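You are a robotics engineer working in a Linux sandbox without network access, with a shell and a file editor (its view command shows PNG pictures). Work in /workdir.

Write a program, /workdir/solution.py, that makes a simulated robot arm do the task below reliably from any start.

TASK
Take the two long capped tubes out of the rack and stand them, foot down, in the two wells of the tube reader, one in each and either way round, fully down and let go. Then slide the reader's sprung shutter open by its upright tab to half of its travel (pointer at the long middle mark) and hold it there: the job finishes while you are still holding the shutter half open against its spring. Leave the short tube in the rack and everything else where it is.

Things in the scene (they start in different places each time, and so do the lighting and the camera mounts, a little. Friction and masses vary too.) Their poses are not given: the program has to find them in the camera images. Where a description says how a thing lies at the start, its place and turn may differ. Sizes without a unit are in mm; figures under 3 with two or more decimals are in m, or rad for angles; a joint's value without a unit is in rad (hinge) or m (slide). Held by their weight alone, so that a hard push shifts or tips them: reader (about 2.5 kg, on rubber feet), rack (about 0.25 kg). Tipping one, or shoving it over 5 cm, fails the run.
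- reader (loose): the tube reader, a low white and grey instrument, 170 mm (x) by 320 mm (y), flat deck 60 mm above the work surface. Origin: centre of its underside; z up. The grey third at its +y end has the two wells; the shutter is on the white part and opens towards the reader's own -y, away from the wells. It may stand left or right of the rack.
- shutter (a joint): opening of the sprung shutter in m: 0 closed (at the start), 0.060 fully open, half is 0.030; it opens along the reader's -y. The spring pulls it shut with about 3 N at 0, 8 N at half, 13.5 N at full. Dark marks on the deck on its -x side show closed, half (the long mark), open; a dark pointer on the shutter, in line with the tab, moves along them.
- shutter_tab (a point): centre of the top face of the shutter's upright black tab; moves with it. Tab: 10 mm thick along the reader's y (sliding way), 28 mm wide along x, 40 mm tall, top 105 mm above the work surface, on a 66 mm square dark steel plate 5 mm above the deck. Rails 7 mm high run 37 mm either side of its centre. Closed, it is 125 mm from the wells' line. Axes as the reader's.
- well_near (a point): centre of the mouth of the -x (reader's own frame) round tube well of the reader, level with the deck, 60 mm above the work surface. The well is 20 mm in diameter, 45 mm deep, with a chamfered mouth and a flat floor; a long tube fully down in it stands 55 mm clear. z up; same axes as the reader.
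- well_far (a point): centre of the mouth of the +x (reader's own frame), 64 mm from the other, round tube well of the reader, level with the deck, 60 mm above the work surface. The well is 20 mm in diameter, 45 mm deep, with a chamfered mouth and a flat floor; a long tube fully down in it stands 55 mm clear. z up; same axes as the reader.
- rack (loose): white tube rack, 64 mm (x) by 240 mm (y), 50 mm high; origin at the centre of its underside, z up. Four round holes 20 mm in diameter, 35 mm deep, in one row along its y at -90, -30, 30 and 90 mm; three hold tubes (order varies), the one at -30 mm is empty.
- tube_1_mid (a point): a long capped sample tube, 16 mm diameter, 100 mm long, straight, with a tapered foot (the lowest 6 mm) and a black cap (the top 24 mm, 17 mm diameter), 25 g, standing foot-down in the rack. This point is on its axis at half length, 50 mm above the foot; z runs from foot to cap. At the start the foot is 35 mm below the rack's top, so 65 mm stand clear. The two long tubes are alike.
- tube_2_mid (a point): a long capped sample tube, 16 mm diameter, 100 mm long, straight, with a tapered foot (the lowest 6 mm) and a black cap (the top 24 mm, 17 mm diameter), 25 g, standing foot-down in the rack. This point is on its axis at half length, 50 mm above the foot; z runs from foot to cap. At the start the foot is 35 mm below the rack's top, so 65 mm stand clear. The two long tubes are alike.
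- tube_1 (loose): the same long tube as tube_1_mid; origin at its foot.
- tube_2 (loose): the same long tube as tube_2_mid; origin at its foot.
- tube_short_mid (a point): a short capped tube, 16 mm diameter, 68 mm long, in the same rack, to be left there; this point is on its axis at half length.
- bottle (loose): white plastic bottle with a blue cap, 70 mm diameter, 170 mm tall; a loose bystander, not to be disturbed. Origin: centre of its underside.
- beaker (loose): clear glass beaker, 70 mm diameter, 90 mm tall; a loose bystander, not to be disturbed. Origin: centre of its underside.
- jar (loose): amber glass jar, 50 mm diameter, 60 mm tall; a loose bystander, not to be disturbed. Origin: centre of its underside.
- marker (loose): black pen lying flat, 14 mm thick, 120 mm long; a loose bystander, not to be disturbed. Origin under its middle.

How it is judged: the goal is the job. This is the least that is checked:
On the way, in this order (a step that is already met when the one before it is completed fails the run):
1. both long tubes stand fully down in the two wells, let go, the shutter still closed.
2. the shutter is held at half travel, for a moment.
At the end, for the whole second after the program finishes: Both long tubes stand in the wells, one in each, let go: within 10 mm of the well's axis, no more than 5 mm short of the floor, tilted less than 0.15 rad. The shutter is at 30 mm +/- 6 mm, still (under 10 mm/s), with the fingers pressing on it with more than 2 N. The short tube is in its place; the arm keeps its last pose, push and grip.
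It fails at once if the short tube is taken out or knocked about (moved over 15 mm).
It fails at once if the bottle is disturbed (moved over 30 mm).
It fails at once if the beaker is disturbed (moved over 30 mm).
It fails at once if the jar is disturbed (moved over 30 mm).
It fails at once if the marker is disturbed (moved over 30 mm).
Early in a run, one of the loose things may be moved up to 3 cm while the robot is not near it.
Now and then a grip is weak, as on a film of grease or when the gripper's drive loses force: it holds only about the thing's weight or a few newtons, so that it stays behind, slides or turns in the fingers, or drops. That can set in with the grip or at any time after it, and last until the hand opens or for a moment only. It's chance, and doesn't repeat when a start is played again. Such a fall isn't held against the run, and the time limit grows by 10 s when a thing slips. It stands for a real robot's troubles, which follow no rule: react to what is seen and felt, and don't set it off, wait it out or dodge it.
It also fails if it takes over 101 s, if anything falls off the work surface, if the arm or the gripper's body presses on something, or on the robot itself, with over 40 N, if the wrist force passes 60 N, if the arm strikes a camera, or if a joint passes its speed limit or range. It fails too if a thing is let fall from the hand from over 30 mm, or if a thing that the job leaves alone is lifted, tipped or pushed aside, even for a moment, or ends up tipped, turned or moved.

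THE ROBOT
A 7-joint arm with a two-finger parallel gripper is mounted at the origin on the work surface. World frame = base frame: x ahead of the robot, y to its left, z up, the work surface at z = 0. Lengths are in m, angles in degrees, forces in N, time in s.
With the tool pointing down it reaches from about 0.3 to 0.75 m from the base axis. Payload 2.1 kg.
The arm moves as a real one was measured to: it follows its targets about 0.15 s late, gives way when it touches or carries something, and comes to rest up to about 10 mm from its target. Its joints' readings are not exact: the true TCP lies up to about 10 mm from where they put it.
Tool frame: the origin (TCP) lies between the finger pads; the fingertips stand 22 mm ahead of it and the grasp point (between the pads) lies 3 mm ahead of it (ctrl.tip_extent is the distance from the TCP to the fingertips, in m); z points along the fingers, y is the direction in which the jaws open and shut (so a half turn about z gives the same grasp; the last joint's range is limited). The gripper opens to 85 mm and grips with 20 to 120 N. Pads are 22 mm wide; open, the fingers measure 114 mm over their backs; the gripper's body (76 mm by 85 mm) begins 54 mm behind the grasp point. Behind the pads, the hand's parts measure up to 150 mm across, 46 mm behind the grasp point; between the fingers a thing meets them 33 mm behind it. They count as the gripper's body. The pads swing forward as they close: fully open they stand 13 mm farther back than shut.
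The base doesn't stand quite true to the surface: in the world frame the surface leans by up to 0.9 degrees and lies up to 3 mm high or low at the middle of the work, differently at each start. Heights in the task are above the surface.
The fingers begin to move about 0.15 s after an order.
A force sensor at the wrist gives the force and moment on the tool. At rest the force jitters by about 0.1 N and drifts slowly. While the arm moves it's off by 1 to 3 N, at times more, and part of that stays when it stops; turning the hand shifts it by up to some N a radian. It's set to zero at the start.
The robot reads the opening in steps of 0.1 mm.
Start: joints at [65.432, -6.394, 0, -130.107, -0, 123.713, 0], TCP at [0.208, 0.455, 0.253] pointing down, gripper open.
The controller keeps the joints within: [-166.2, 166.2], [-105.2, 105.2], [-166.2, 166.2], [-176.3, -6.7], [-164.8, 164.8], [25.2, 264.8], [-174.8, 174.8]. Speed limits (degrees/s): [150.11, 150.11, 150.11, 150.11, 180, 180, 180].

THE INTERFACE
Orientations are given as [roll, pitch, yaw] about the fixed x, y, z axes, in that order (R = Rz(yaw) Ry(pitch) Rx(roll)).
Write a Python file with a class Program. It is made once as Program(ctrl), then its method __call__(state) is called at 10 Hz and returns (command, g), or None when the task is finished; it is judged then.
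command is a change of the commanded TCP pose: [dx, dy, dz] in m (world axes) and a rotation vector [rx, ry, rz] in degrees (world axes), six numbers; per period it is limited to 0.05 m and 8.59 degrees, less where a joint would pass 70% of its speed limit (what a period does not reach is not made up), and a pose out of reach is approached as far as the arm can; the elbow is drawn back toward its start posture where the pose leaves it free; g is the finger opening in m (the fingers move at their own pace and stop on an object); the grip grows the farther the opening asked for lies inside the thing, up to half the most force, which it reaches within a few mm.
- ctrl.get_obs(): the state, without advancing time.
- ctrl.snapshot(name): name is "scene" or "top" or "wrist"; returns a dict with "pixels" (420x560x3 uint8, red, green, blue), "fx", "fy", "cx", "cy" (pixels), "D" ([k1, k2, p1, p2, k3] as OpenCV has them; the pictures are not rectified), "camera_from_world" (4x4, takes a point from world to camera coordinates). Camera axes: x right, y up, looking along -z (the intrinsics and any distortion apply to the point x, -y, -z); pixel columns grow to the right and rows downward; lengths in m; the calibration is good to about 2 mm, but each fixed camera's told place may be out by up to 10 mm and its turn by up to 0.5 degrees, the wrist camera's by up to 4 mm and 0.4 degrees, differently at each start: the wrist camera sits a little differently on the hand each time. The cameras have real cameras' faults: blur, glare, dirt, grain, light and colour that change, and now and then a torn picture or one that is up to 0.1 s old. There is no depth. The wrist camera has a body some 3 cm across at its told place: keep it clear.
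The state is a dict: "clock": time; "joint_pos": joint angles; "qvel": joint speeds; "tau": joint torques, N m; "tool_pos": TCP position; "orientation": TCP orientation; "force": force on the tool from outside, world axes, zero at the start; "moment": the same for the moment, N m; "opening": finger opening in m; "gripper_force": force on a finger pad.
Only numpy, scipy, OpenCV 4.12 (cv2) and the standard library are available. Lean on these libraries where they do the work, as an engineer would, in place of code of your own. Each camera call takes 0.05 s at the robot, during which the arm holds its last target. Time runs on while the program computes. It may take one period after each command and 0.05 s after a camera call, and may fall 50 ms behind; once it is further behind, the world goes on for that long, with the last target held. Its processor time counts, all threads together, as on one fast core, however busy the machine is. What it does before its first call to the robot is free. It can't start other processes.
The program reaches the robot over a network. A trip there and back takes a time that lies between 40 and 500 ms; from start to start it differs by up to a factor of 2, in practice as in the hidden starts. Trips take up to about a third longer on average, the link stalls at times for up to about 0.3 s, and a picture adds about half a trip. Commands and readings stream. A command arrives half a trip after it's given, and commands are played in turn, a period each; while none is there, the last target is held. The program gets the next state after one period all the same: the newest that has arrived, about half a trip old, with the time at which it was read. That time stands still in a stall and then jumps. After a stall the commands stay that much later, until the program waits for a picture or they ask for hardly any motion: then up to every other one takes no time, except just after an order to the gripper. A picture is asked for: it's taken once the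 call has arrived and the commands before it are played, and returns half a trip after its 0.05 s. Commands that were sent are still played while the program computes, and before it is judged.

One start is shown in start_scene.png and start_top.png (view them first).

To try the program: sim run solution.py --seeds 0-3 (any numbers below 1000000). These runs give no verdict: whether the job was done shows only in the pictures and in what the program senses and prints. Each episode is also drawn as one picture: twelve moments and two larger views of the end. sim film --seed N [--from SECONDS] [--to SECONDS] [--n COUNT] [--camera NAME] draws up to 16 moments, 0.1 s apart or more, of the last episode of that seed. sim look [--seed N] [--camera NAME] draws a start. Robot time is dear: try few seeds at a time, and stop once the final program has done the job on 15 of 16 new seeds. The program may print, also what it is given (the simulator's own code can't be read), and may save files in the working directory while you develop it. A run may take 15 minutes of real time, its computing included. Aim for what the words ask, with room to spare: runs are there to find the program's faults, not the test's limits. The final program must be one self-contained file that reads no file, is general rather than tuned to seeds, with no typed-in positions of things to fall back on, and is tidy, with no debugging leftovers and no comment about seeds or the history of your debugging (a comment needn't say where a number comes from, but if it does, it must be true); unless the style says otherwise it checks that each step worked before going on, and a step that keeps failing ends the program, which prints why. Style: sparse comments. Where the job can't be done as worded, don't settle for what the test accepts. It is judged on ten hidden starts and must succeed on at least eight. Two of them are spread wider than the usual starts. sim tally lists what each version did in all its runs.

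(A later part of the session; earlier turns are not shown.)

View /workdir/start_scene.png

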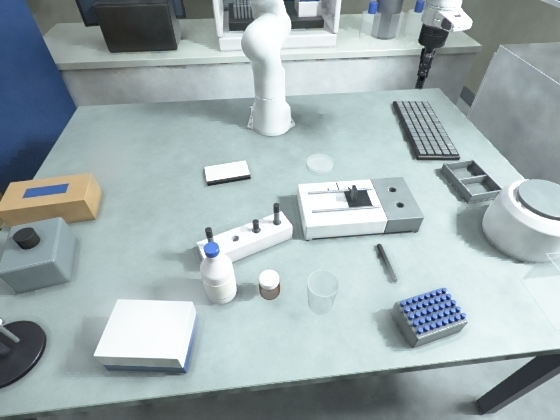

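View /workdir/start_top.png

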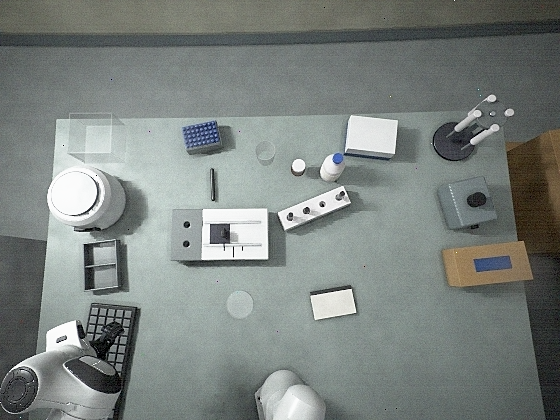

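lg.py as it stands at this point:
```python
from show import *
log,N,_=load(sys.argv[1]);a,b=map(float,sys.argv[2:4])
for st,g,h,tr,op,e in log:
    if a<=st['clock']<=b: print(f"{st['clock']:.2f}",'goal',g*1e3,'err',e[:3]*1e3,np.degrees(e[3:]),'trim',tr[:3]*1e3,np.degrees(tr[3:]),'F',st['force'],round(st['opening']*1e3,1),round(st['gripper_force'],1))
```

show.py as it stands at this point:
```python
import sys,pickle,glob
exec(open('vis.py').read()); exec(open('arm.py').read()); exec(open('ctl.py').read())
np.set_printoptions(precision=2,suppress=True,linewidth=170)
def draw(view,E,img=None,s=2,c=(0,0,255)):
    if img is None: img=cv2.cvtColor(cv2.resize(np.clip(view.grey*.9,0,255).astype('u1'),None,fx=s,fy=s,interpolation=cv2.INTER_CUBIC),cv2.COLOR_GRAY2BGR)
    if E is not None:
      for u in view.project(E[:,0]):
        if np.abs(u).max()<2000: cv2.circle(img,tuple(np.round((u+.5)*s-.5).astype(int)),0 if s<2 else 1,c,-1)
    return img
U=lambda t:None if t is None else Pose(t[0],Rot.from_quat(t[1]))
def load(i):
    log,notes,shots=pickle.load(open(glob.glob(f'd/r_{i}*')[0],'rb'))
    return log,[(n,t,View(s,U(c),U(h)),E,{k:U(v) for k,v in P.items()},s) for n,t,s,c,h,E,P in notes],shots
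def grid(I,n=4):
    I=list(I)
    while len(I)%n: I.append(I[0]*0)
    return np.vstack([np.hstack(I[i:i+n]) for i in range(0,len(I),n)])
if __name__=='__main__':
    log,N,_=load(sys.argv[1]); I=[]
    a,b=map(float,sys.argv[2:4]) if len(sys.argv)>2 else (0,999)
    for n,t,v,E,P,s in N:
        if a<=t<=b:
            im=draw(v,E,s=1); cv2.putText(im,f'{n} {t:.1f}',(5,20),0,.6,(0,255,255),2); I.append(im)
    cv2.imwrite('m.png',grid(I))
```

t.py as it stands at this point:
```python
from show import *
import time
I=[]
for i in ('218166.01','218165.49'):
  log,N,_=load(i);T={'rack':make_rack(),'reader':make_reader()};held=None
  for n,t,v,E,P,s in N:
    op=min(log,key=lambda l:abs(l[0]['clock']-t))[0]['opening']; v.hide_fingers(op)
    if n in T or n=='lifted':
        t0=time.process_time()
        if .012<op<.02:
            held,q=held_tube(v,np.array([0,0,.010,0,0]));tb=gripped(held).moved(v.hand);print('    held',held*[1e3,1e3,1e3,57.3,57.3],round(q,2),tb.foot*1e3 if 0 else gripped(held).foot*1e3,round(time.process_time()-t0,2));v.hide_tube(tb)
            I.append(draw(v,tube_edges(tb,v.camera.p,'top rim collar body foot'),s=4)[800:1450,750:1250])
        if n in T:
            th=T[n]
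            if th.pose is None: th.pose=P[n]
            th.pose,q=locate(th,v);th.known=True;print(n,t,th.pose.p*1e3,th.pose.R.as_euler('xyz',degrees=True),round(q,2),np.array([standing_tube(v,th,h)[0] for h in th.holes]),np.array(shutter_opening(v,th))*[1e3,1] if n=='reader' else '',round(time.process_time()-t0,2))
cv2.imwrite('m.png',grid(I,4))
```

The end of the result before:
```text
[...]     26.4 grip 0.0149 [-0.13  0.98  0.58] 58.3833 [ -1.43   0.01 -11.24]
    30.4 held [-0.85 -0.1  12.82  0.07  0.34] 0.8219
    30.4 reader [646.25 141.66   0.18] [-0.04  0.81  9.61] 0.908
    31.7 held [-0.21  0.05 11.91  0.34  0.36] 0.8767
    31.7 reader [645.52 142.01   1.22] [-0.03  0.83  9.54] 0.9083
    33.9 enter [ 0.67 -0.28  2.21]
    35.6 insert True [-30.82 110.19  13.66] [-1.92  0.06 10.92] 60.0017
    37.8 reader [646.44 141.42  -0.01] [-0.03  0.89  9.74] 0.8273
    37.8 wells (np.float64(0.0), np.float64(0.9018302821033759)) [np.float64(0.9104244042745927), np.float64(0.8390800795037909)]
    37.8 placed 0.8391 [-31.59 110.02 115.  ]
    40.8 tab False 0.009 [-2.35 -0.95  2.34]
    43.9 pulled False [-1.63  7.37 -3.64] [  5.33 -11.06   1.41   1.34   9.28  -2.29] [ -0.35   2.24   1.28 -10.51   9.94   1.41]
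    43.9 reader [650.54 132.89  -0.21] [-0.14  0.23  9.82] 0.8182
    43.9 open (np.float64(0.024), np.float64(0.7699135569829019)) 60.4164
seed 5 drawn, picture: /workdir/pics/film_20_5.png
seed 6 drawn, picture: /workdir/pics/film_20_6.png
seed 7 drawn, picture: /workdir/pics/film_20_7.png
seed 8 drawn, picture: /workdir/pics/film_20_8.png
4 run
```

```bash
cd /workdir; python3 lg.py 219667.68 37.8 44 | cut -c1-175; python3 lg.py 219667.57 8.8 10.5 | cut -c1-20,120-175;python3 lg.py 219667.57 35 39 | cut -c1-30,120-175; python3 - <<'E'
from show import *
I=[]
for i in ('219667.68','219667.55'):
    log,N,_=load(i)
    for n,t,v,E,P,s in [x for x in N if x[0]=='reader'][-2:]: I.append(draw(v,E,s=1.6))
cv2.imwrite('m.png',grid(I,2))
E
```

View /workdir/m.png

```text
37.81 goal [655.1  185.94 174.52] err [-1.77 -2.97 -1.79] [-0.23 -0.4   0.14] trim [ 1.04  1.54 -0.02] [0.42 0.41 0.15] F [-0.56  0.87 -0.12] 40.0 0.0
38.10 goal [654.52 177.04 170.81] err [ -2.22 -11.83  -5.31] [-0.22 -0.44  0.16] trim [ 0.99  1.46 -0.02] [0.4  0.39 0.14] F [-0.51  0.85 -0.11] 40.0 0.0
38.23 goal [653.72 164.87 165.74] err [ -3.01 -24.   -10.39] [-0.22 -0.43  0.19] trim [ 0.91  1.35 -0.02] [0.37 0.36 0.13] F [-0.68  0.98 -0.13] 40.0 0.0
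38.32 goal [652.86 151.61 160.21] err [ -3.82 -36.9  -15.54] [-0.22 -0.43  0.19] trim [ 0.83  1.23 -0.02] [0.34 0.33 0.12] F [-0.48  1.29  0.31] 40.0 0.0
38.42 goal [652.07 139.45 155.13] err [ -4.9  -44.88 -17.82] [-0.21 -0.37  0.19] trim [ 0.75  1.11 -0.01] [0.3  0.3  0.11] F [0.32 2.42 0.33] 40.0 0.0
38.53 goal [651.49 130.55 151.42] err [ -6.17 -41.75 -16.42] [-0.07 -0.38  0.24] trim [ 0.69  1.03 -0.01] [0.28 0.28 0.1 ] F [ 0.68  2.29 -0.67] 40.0 0.0
38.62 goal [651.26 127.1  149.98] err [ -6.86 -31.05 -12.53] [ 0.07 -0.4   0.29] trim [ 0.67  1.   -0.01] [0.27 0.27 0.1 ] F [-0.3   1.39  0.78] 40.0 0.0
38.73 goal [651.17 127.08 143.98] err [ -6.78 -14.84 -12.37] [ 0.18 -0.4   0.28] trim [-0.65 -1.96  0.02] [0.31 0.19 0.15] F [ 0.52  0.39 -0.52] 40.0 0.0
38.83 goal [651.08 127.06 137.98] err [ -6.08  -4.59 -14.22] [ 0.21 -0.37  0.22] trim [-1.82 -2.87  0.04] [0.35 0.11 0.2 ] F [ 0.37  0.12 -0.14] 40.0 0.0
38.92 goal [650.99 127.04 131.98] err [ -4.96   1.32 -17.45] [ 0.19 -0.32  0.12] trim [-2.76 -2.6   0.05] [0.39 0.05 0.22] F [-0.33 -0.1   0.56] 40.0 0.0
39.02 goal [650.9  127.02 125.98] err [ -3.39   3.01 -19.61] [ 0.19 -0.31 -0.  ] trim [-3.37 -1.98  0.06] [ 0.43 -0.01  0.22] F [-0.56  0.47  0.82] 40.0 0.0
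39.13 goal [650.81 127.   119.99] err [ -0.05   3.86 -18.43] [ 0.21 -0.36 -0.1 ] trim [-3.33 -1.2   0.06] [ 0.47 -0.08  0.2 ] F [-0.21  0.76 -0.39] 40.0 0.0
39.23 goal [650.71 126.99 113.99] err [  2.05   4.41 -18.97] [ 0.21 -0.31 -0.12] trim [-2.86 -0.31  0.05] [ 0.51 -0.15  0.18] F [-0.78  0.76 -0.48] 40.0 0.0
39.33 goal [650.62 126.97 107.99] err [  3.34   4.71 -19.72] [ 0.18 -0.21 -0.11] trim [-2.13  0.65  0.03] [ 0.55 -0.19  0.16] F [-0.19  1.15  0.38] 40.0 0.0
39.43 goal [650.53 126.95 101.99] err [  4.09   4.65 -19.79] [ 0.09 -0.11 -0.03] trim [-1.25  1.59  0.02] [ 0.56 -0.21  0.15] F [ 0.05  0.69 -0.36] 40.0 0.0
39.51 goal [650.53 126.95 101.99] err [  4.3    4.39 -15.39] [ 0.02 -0.05  0.01] trim [-0.35  2.48 -0.  ] [ 0.57 -0.22  0.15] F [-0.18  0.41 -0.58] 40.0 0.0
39.63 goal [650.53 126.95 101.99] err [ 4.12  3.3  -7.79] [-0.06  0.05 -0.03] trim [ 0.5   3.14 -0.02] [ 0.56 -0.21  0.15] F [-0.73 -0.01  0.01] 40.0 0.0
39.72 goal [650.53 126.95 101.99] err [ 3.76  2.37 -2.71] [-0.1   0.1  -0.08] trim [ 1.26  3.62 -0.03] [ 0.54 -0.19  0.13] F [-0.56  1.31  0.4 ] 40.0 0.0
39.80 goal [650.53 126.95 101.99] err [3.44 1.56 1.8 ] [-0.13  0.14 -0.14] trim [ 2.11  4.01 -0.04] [ 0.5  -0.15  0.1 ] F [-0.9   0.88 -0.49] 40.0 0.0
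39.80 goal [650.53 126.95 101.99] err [3.44 1.56 1.8 ] [-0.13  0.14 -0.14] trim [ 2.11  4.01 -0.04] [ 0.5  -0.15  0.1 ] F [-0.9   0.88 -0.49] 40.0 0.0
40.02 goal [650.53 126.95 101.99] err [ 2.26 -0.28  3.37] [-0.23  0.36 -0.25] trim [ 2.66  3.93 -0.05] [ 0.45 -0.06  0.03] F [-0.04  0.94 -0.34] 40.0 0.0
40.12 goal [650.53 126.95 101.99] err [ 1.53 -0.8   2.62] [-0.27  0.45 -0.28] trim [ 2.66  3.93 -0.05] [ 0.45 -0.06  0.03] F [ 0.01  0.63 -0.08] 40.0 0.0
40.23 goal [650.53 126.95 101.99] err [ 1.14 -1.09  2.21] [-0.29  0.51 -0.3 ] trim [ 2.66  3.93 -0.05] [ 0.45 -0.06  0.03] F [-0.11  0.49  0.05] 40.0 0.0
40.33 goal [650.53 126.95 101.99] err [ 1.   -1.24  2.06] [-0.3   0.53 -0.3 ] trim [ 2.66  3.93 -0.05] [ 0.45 -0.06  0.03] F [-0.26  0.59 -0.14] 40.0 0.0
40.42 goal [650.53 126.95 101.99] err [ 0.78 -1.3   1.84] [-0.3   0.55 -0.31] trim [ 2.66  3.93 -0.05] [ 0.45 -0.06  0.03] F [-0.28  0.74 -0.14] 40.0 0.0
40.52 goal [650.53 126.95 101.99] err [ 0.54 -1.35  1.62] [-0.31  0.58 -0.31] trim [ 2.66  3.93 -0.05] [ 0.45 -0.06  0.03] F [-0.14  0.69 -0.07] 31.6 0.0
40.62 goal [650.53 126.95 101.99] err [ 0.51 -1.37  1.58] [-0.31  0.59 -0.31] trim [ 2.66  3.93 -0.05] [ 0.45 -0.06  0.03] F [-0.3   0.72 -0.23] 16.7 0.0
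40.72 goal [650.53 126.95 101.99] err [0.06 0.16 1.45] [-0.31  0.61 -0.15] trim [ 2.66  3.93 -0.05] [ 0.45 -0.06  0.03] F [-3.27  1.26  2.85] 9.0 61.4
40.83 goal [651.21 123.01 101.99] err [ 0.84 -4.32  1.46] [-0.37  0.6  -0.17] trim [2.68 3.94 0.24] [ 0.37  0.05 -0.  ] F [-2.35 -0.95  2.34] 9.0 61.5
40.92 goal [651.89 119.06 101.99] err [ 1.53 -8.3   1.46] [-0.37  0.6  -0.17] trim [2.7  3.94 0.53] [ 0.3   0.17 -0.04] F [-2.51 -0.85  2.63] 9.0 61.5
41.03 goal [652.56 115.12 101.99] err [  2.2  -12.25   1.46] [-0.37  0.6  -0.17] trim [2.72 3.94 0.82] [ 0.22  0.29 -0.07] F [-2.55 -0.88  2.65] 9.0 61.5
41.12 goal [653.24 111.18 101.99] err [  2.87 -16.14   1.46] [-0.37  0.6  -0.17] trim [2.74 3.95 1.11] [ 0.15  0.41 -0.1 ] F [-2.66 -0.37  2.56] 9.0 61.5
41.23 goal [653.92 107.24 102.  ] err [  3.48 -19.82   1.45] [-0.37  0.6  -0.14] trim [2.76 3.95 1.4 ] [ 0.08  0.53 -0.13] F [-3.25  2.72  2.04] 9.0 61.4
41.33 goal [654.59 103.29 102.  ] err [  4.   -23.1    1.43] [-0.37  0.6  -0.09] trim [2.76 3.95 1.4 ] [ 0.08  0.53 -0.13] F [-4.13  3.72  1.46] 9.0 61.3
41.41 goal [655.27  99.35 102.  ] err [  4.33 -25.33   1.41] [-0.37  0.6  -0.05] trim [2.76 3.95 1.4 ] [ 0.08  0.53 -0.13] F [-4.94  4.36  1.82] 9.0 61.3
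41.53 goal [655.61  97.38 102.  ] err [  3.82 -22.7    1.38] [-0.37  0.59 -0.02] trim [2.76 3.95 1.4 ] [ 0.08  0.53 -0.13] F [-5.25  4.85  1.31] 9.0 61.3
41.62 goal [655.61  97.38 102.  ] err [  3.24 -19.36   1.35] [-0.37  0.59 -0.01] trim [2.76 3.95 1.4 ] [ 0.08  0.53 -0.13] F [-5.04  5.58  0.72] 9.0 61.3
41.72 goal [655.61  97.38 102.  ] err [  2.74 -16.5    1.35] [-0.37  0.58 -0.02] trim [2.76 3.95 1.4 ] [ 0.08  0.53 -0.13] F [-5.15  5.79  0.61] 9.0 61.2
41.83 goal [655.61  97.38 102.  ] err [  2.16 -13.19   1.34] [-0.4   0.58 -0.03] trim [2.76 3.95 1.4 ] [ 0.08  0.53 -0.13] F [-4.67  6.32  0.03] 9.0 61.0
41.85 goal [655.61  97.38 102.  ] err [  2.09 -12.77   1.34] [-0.4   0.58 -0.03] trim [2.76 3.95 1.4 ] [ 0.08  0.53 -0.13] F [-4.36  5.98  0.07] 9.0 61.0
41.85 goal [655.61  97.38 102.  ] err [  2.09 -12.77   1.34] [-0.4   0.58 -0.03] trim [2.76 3.95 1.4 ] [ 0.08  0.53 -0.13] F [-4.36  5.98  0.07] 9.0 61.0
42.13 goal [655.61  97.38 102.  ] err [  1.76 -10.82   1.34] [-0.45  0.58 -0.04] trim [3.09 1.98 1.4 ] [ 0.08  0.53 -0.13] F [-4.56  5.86 -0.13] 9.0 61.0
42.23 goal [655.61  97.38 102.  ] err [  1.76 -10.82   1.34] [-0.45  0.58 -0.04] trim [3.43 0.01 1.4 ] [ 0.08  0.53 -0.13] F [-4.59  5.81 -0.01] 9.0 61.0
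42.32 goal [655.61  97.38 102.  ] err [  1.77 -10.84   1.35] [-0.45  0.57 -0.04] trim [ 3.77 -1.96  1.4 ] [ 0.08  0.53 -0.13] F [-4.39  5.87 -0.19] 9.0 61.0
42.42 goal [655.61  97.38 102.  ] err [  1.76 -10.78   1.35] [-0.45  0.57 -0.03] trim [ 4.11 -3.93  1.4 ] [ 0.08  0.53 -0.13] F [-4.53  6.67 -0.17] 9.0 61.0
42.53 goal [655.61  97.38 102.  ] err [  1.65 -10.14   1.34] [-0.47  0.57 -0.03] trim [ 4.11 -3.93  1.4 ] [ 0.08  0.53 -0.13] F [-4.67  6.84 -0.23] 9.0 61.0
42.63 goal [655.61  97.38 102.  ] err [ 1.36 -8.38  1.34] [-0.47  0.57 -0.03] trim [ 4.11 -3.93  1.4 ] [ 0.08  0.53 -0.13] F [-4.13  7.28 -0.59] 9.0 60.9
42.72 goal [655.61  97.38 102.  ] err [ 1.08 -6.69  1.33] [-0.48  0.57 -0.03] trim [ 4.11 -3.93  1.4 ] [ 0.08  0.53 -0.13] F [-3.77  7.18 -0.61] 9.0 60.8
42.77 goal [655.61  97.38 102.  ] err [ 0.93 -5.8   1.33] [-0.49  0.57 -0.03] trim [ 4.11 -3.93  1.4 ] [ 0.08  0.53 -0.13] F [-3.76  7.86 -1.01] 9.0 60.8
42.77 goal [655.61  97.38 102.  ] err [ 0.93 -5.8   1.33] [-0.49  0.57 -0.03] trim [ 4.11 -3.93  1.4 ] [ 0.08  0.53 -0.13] F [-3.76  7.86 -1.01] 9.0 60.8
43.02 goal [655.61  97.38 102.  ] err [ 0.77 -4.82  1.32] [-0.54  0.57 -0.03] trim [ 4.36 -5.38  1.4 ] [ 0.08  0.53 -0.13] F [-3.51  7.57 -1.45] 9.0 60.7
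43.12 goal [655.61  97.38 102.  ] err [ 0.77 -4.82  1.33] [-0.54  0.57 -0.03] trim [ 4.61 -6.82  1.4 ] [ 0.08  0.53 -0.13] F [-3.59  7.55 -1.4 ] 9.0 60.7
43.23 goal [655.61  97.38 102.  ] err [ 0.77 -4.83  1.33] [-0.55  0.57 -0.03] trim [ 4.85 -8.27  1.41] [ 0.08  0.53 -0.13] F [-3.54  7.55 -1.38] 9.0 60.7
43.33 goal [655.61  97.38 102.  ] err [ 0.76 -4.76  1.33] [-0.56  0.56 -0.03] trim [ 5.1  -9.7   1.41] [ 0.08  0.53 -0.13] F [-3.53  8.11 -1.52] 9.0 60.7
43.41 goal [655.61  97.38 102.  ] err [ 0.73 -4.55  1.33] [-0.57  0.56 -0.03] trim [  5.33 -11.06   1.41] [ 0.08  0.53 -0.13] F [-3.68  8.29 -1.8 ] 9.0 60.7
43.52 goal [655.61  97.38 102.  ] err [ 0.52 -3.27  1.32] [-0.58  0.56 -0.03] trim [  5.33 -11.06   1.41] [ 0.08  0.53 -0.13] F [-3.31  8.53 -2.45] 9.0 60.7
43.62 goal [655.61  97.38 102.  ] err [ 0.3  -1.92  1.31] [-0.58  0.57 -0.03] trim [  5.33 -11.06   1.41] [ 0.08  0.53 -0.13] F [-2.93  8.87 -2.84] 9.0 60.6
43.73 goal [655.61  97.38 102.  ] err [ 0.07 -0.57  1.29] [-0.6   0.57 -0.03] trim [  5.33 -11.06   1.41] [ 0.08  0.53 -0.13] F [-1.96  8.61 -3.29] 9.0 60.5
43.82 goal [655.61  97.38 102.  ] err [-0.15  0.88  1.28] [-0.6   0.57  0.01] trim [  5.33 -11.06   1.41] [ 0.08  0.53 -0.13] F [-1.47  8.18 -3.74] 9.0 60.4
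43.93 goal [655.61  97.38 102.  ] err [-0.35  2.24  1.28] [-0.6   0.57  0.08] trim [  5.33 -11.06   1.41] [ 0.08  0.53 -0.13] F [-1.63  7.37 -3.64] 9.0 60.4
8.90 goal [478.13  5F [ 0.8  -0.37  0.04] 31.6 0.0
9.00 goal [478.13  5F [ 0.87 -0.17  0.04] 16.7 0.2
9.10 goal [478.13  5F [ 0.4  -0.23  1.21] 14.9 58.4
9.20 goal [478.12  5 ] F [ 0.71 -0.22  1.27] 14.9 58.4
9.28 goal [478.11  51] F [ 0.8  -0.17  0.19] 15.4 31.3
9.28 goal [478.1   51] F [ 0.8  -0.17  0.19] 15.4 31.3
9.50 goal [478.1   51] F [ 0.7  -0.4  -0.09] 16.5 0.9
9.61 goal [478.09  52] F [ 0.74 -0.66 -0.09] 16.5 0.8
9.70 goal [478.08  53] F [ 1.12 -0.1   0.27] 16.5 0.7
9.80 goal [478.07  55] F [ 1.01 -1.03  0.22] 16.5 0.8
9.90 goal [478.07  57] F [0.68 0.12 0.36] 16.5 0.6
10.00 goal [478.07  09] F [ 0.56 -0.36  0.05] 16.3 0.8
10.09 goal [478.07  11] F [ 0.74 -0.2   0.06] 8.5 0.0
10.20 goal [478.07  11] F [ 0.93 -0.06  0.19] 0.0 0.0
10.30 goal [478.07  11] F [ 0.74 -0.38 -0.17] 0.0 0.0
10.40 goal [478.07  11] F [ 0.66 -0.4   0.17] 0.0 0.0
10.50 goal [478.07  11] F [ 0.76  0.17 -0.19] 0.0 0.0
35.33 goal [ 445.21 -154.2   1 F [ 0.6  -0.41 -0.45] 16.2 10.2
35.42 goal [ 445.19 -154.19  1 F [ 0.52 -0.4  -0.24] 16.2 10.2
35.52 goal [ 445.17 -154.18  1 0.19] F [ 0.68 -0.51 -0.11] 16.2 10.2
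35.62 goal [ 445.16 -154.18  1 0.22] F [ 0.45 -0.33  0.08] 16.2 10.2
35.72 goal [ 445.14 -154.17  1 0.24] F [ 0.44 -0.15  0.08] 16.2 10.2
35.81 goal [ 445.12 -154.16  1 0.24] F [ 0.64 -0.42 -0.17] 16.2 10.2
35.92 goal [ 445.11 -154.15  1 0.24] F [ 0.69 -0.13 -0.29] 16.2 10.2
36.02 goal [ 445.11 -154.15  1 0.23] F [ 0.92 -0.15 -0.46] 16.2 10.2
36.11 goal [ 445.11 -154.15  1 0.22] F [ 0.96 -0.11 -0.37] 16.2 10.2
36.22 goal [ 445.11 -154.15  1 0.2 ] F [ 0.91 -0.6  -0.25] 16.2 10.2
36.33 goal [ 445.09 -154.14  1 0.19] F [ 0.75 -0.06 -0.05] 16.2 10.2
36.42 goal [ 445.06 -154.13  1 0.18] F [ 0.78 -0.22 -0.08] 16.2 10.2
36.52 goal [ 445.04 -154.12  1 0.16] F [ 0.7  -0.32  0.05] 16.2 10.2
36.61 goal [ 445.02 -154.11  108  0.16] F [ 0.56 -0.52  0.28] 16.2 10.2
36.72 goal [ 444.99 -154.1   104  0.15] F [ 0.21 -0.66  0.13] 16.2 10.2
36.81 goal [ 444.97 -154.09  104  0.15] F [ 0.35 -1.04 -0.09] 16.2 10.2
36.92 goal [ 444.94 -154.08  104  0.15] F [ 0.71 -0.67  0.01] 16.2 10.2
37.02 goal [ 444.92 -154.07  1 0.15] F [ 0.53 -0.57 -0.17] 16.2 10.2
37.12 goal [ 444.9  -154.06  104  0.15] F [ 0.73 -0.22 -0.28] 16.2 10.2
37.19 goal [ 444.87 -154.04  104  0.15] F [ 0.53 -0.58  0.11] 16.2 10.2
37.19 goal [ 444.85 -154.03  104  0.15] F [ 0.53 -0.58  0.11] 16.2 10.2
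37.19 goal [ 444.82 -154.02  104  0.15] F [ 0.53 -0.58  0.11] 16.2 10.2
37.52 goal [ 444.8  -154.01  104  0.15] F [ 0.93 -0.77 -0.04] 16.2 10.2
37.62 goal [ 444.77 -154.    104  0.15] F [ 0.69 -0.66 -0.03] 16.2 10.2
37.73 goal [ 444.75 -153.99  104  0.15] F [ 0.79 -0.32 -0.05] 16.2 10.2
37.83 goal [ 444.74 -153.98   04  0.15] F [ 0.23 -0.36 -0.33] 16.2 10.2
37.92 goal [ 444.74 -153.98   04  0.15] F [ 0.49 -0.13  0.03] 16.2 10.2
38.02 goal [ 444.74 -153.98    0.15] F [ 0.34 -0.06  0.01] 16.2 10.2
38.12 goal [ 444.74 -153.98    0.15] F [ 0.34 -0.26 -0.18] 16.2 10.2
38.20 goal [ 444.74 -153.98    0.15] F [ 0.13 -0.21  0.69] 16.2 10.2
38.33 goal [ 444.74 -153.98    0.15] F [ 0.62 -0.64  0.54] 16.2 10.1
38.42 goal [ 444.74 -153.98    0.15] F [ 0.43 -0.61  0.46] 16.2 10.1
38.52 goal [ 444.74 -153.98    0.15] F [ 0.5  -0.64  0.4 ] 16.2 10.1
38.61 goal [ 444.74 -153.98    0.15] F [ 0.5  -0.87  0.37] 16.2 10.1
38.71 goal [ 444.74 -153.98  1 0.15] F [ 0.37 -0.59 -0.13] 28.3 0.0
38.82 goal [ 444.74 -153.98  1 0.14] F [ 0.48 -0.74 -0.07] 39.9 0.0
38.92 goal [ 444.74 -153.98  1 0.13] F [ 0.38 -0.63 -0.15] 40.0 0.0
```

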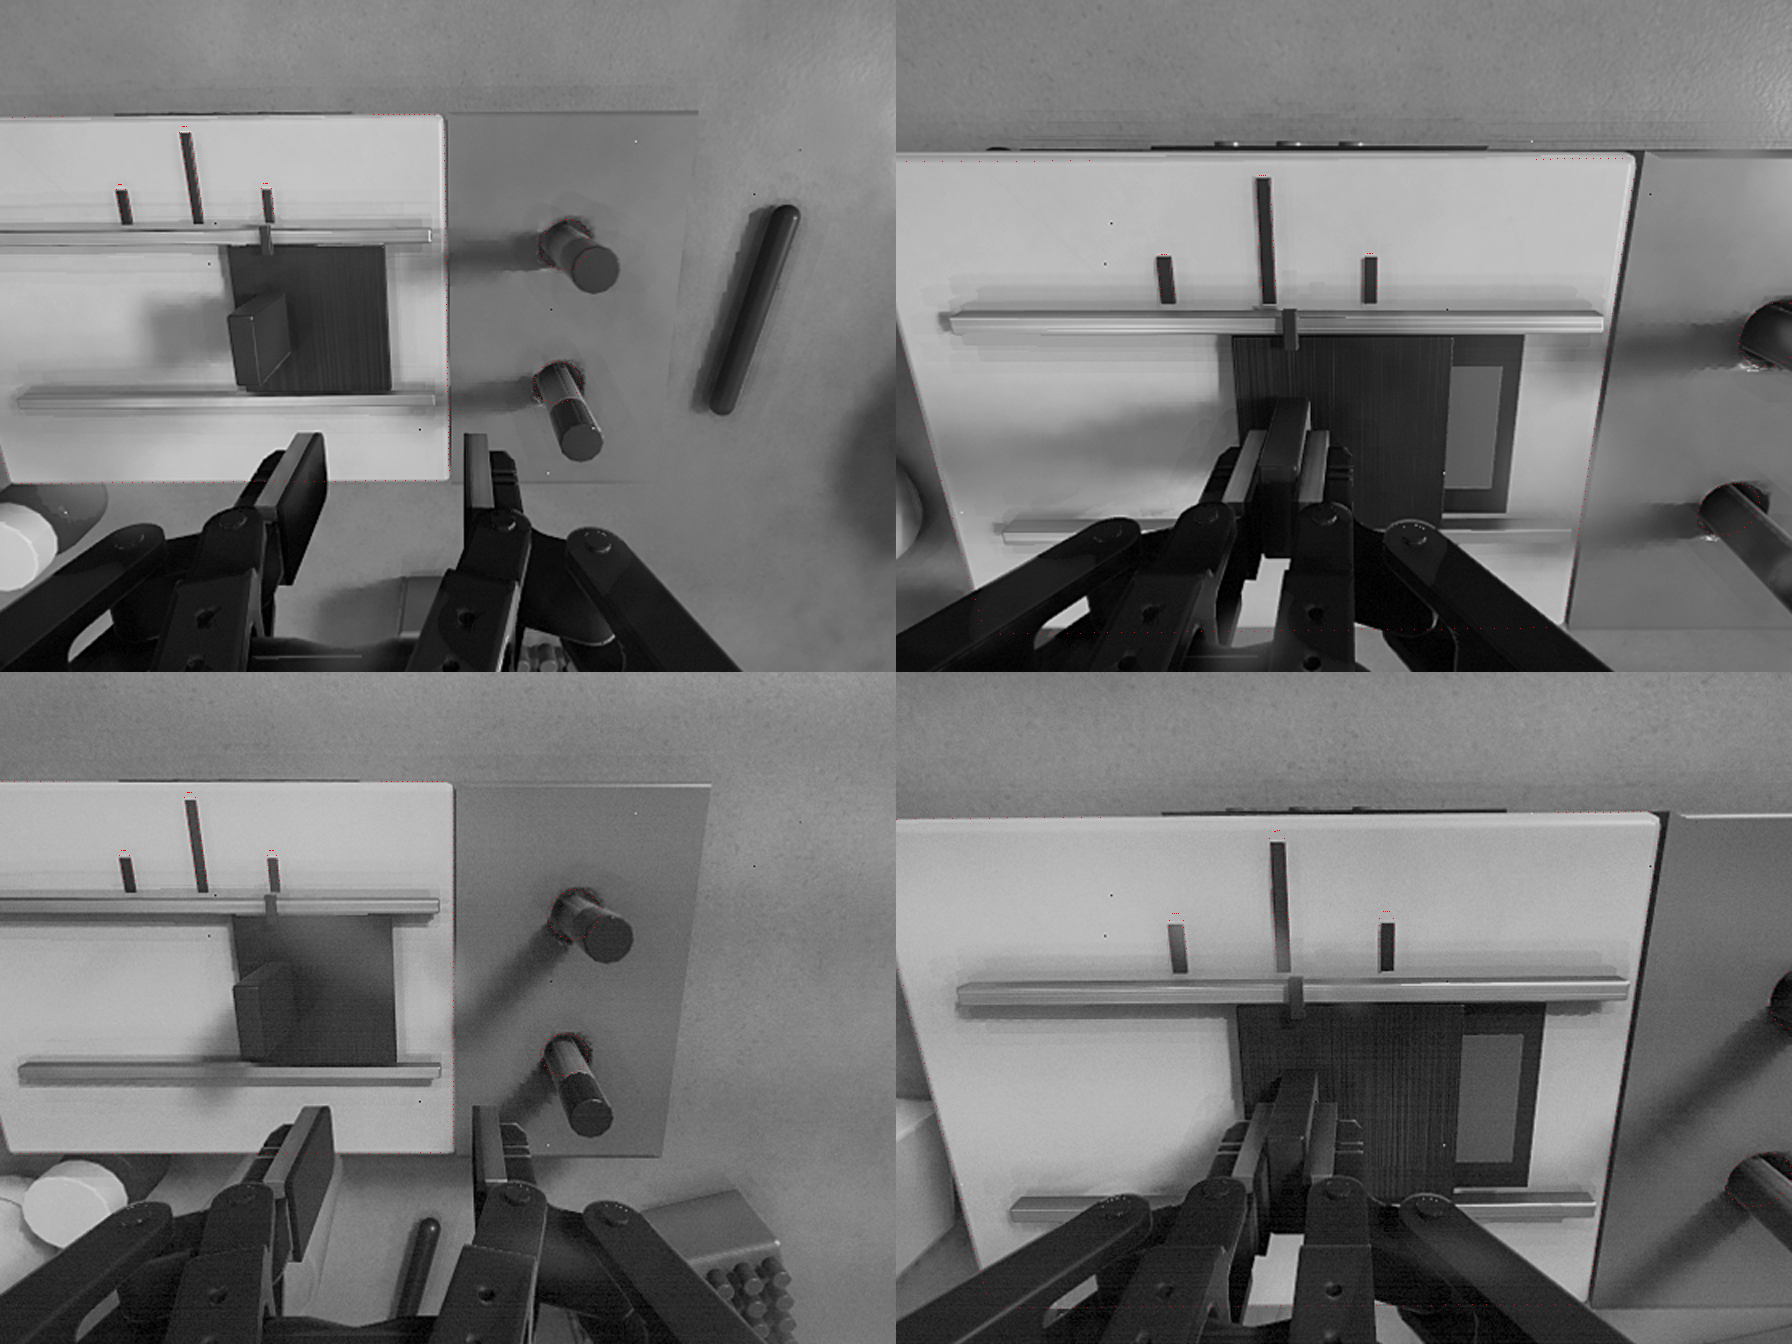

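```bash
cd /workdir; cat > t.py <<'E'
from show import *
parts={'xm':np.concatenate([along_y(-84, -155, -90, 60, 1), along_y(-84, 30, 56, 60, 1, 2)]),'xp':along_y(84, -155, 55, 60, -1),'end':along_x(-80, 80, -158, 60, 1),'bnd':along_x(-80, 80, 59, 60, -1, 3),
 'long':along_y(-79,-46,-44,60,-1,.4),'short':np.concatenate([along_y(-57,y-1,y+1,60,-1,.5) for y in(-15,-75)]),
 'inner':np.concatenate([along_y(-44,y-1,y+1,60,1,.5) for y in(-45,-75)]),
 'sides':np.concatenate([along_x(x,-45,y+2*k,60,k,2) for y,x in((-15,-56),(-45,-78),(-75,-56)) for k in(-1,1)]),
 'wells':np.concatenate([arc(np.array([x,110,60])*MM,10.5*MM,np.arange(0,360,10)) for x in(-32,32)])}
E=np.concatenate(list(parts.values()));G=np.concatenate([[i]*len(p) for i,p in enumerate(parts.values())])
D=[]
for i in ('219667.57','219667.55','219667.85','219667.68','219437.90'):
    log,N,_=load(i)
    for k,(n,t,v,Ed,P,s) in enumerate(N):
        if n=='reader' and N[k-1][0]=='held' and v.hand.p[2]>.2:
            th=make_reader();th.pose=P['reader'];v.hide_fingers(.016);v.hide(N[k-1][3][:,0]);Q,_=locate(th,v)
            seen,f,hit,nn=v.find_edges(placed(E,Q),3,True)
            if Q.inv()(v.camera.p)[0]<-.08: f&=G!=0
            D.append((v,Q,f,hit[f],nn[f]))
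for f in sorted(glob.glob('d/c_*')):
    log,p=pickle.load(open(f,'rb'));th=make_reader()
    _,th.pose=search(th.pattern,.06,[View(q,camera_pose(q)) for q in p[:2]],(.55,0),(.25,.45),np.arange(-60,61,4),.005)
    for s in [p[k] for k in(6,7,8,9,16)]:
        q=s['obs']['joint_pos'];v=View(s,kinematics(q+JOINT_OFFSETS)[0]@kinematics(q)[0].inv()@camera_pose(s));v.mask[265:]=0;Q,_=locate(th,v)
        seen,f,hit,nn=v.find_edges(placed(E,Q),3,True)
        if Q.inv()(v.camera.p)[0]<-.08: f&=G!=0
        D.append((v,Q,f,hit[f],nn[f]))
def res(z):
    g=z[:9];P=E[:,0]+g[G][:,None]*E[:,2];P[G==8,2]+=z[9];P[G==3,1]+=0;r=[]
    for (v,Q,f,hit,nn),x in zip(D,z[10:].reshape(-1,6)):
        r+=[np.arcsinh(2*((v.project(Q.nudged(x)(P[f]))-hit)*nn).sum(1))/2,x[3:5]/.01]
    return np.r_[np.concatenate(r),z[:10]*300]
o=least_squares(res,np.zeros(10+6*len(D)),method='lm');print(dict(zip(list(parts)+['wellz'],(o.x[:10]*1e3).round(2))),o.fun.std())
for (v,Q,*_),x in zip(D,o.x[10:].reshape(-1,6)): print(Q.nudged(x)([0,.11,.06])*1e3,Q.nudged(x).R.as_euler('xyz',degrees=True))
E
python3 t.py
```

```text
{'xm': np.float64(0.03), 'xp': np.float64(0.68), 'end': np.float64(0.89), 'bnd': np.float64(0.2), 'long': np.float64(-1.36), 'short': np.float64(-1.3), 'inner': np.float64(2.16), 'sides': np.float64(0.07), 'wells': np.float64(0.22), 'wellz': np.float64(1.13)} 0.30064900883319023
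[ 476.   -158.11   57.59] [ 0.18  0.25 -7.61]
[ 475.63 -158.22   57.79] [ 0.36  0.61 -7.65]
[653.32 206.17  63.83] [ 0.08  0.97 -4.14]
[653.11 206.67  65.03] [ 0.05 -0.04 -4.01]
[ 568.13 -193.48   59.93] [ 0.59  0.19 -9.26]
[ 568.08 -193.29   59.28] [ 0.31  0.23 -9.32]
[628.73 250.49  60.3 ] [-0.02  0.79  9.74]
[628.31 250.73  60.74] [-0.02  0.84  9.77]
[593.28 249.78  66.07] [ -0.35   0.72 -16.58]
[592.79 250.73  67.91] [ -0.16   0.13 -16.42]
[ 498.3  -197.95   61.19] [ 0.24 -0.41  2.83]
[ 498.83 -197.62   60.75] [ 0.34 -0.7   2.94]
[ 499.44 -197.06   60.05] [ 0.04 -0.97  2.76]
[ 497.94 -197.36   60.96] [0.04 0.06 2.83]
[ 498.04 -197.67   60.91] [ 0.18 -0.48  2.86]
[553.19 365.79  66.12] [  0.9    0.49 -14.1 ]
[551.86 367.54  65.78] [  0.95   0.23 -14.1 ]
[549.69 367.88  65.06] [  0.44  -0.15 -14.16]
[553.05 363.36  66.71] [  1.03   0.29 -14.15]
[553.2  365.7   66.04] [  0.87   0.53 -14.06]
[667.2  234.23  62.14] [ -0.12   0.77 -14.1 ]
[667.83 234.27  62.17] [  0.18   0.45 -14.15]
[668.16 234.67  61.81] [  0.23   0.03 -14.23]
[666.72 234.37  62.5 ] [ -0.11   0.53 -14.11]
[667.32 234.31  61.47] [ -0.3    0.7  -14.08]
```

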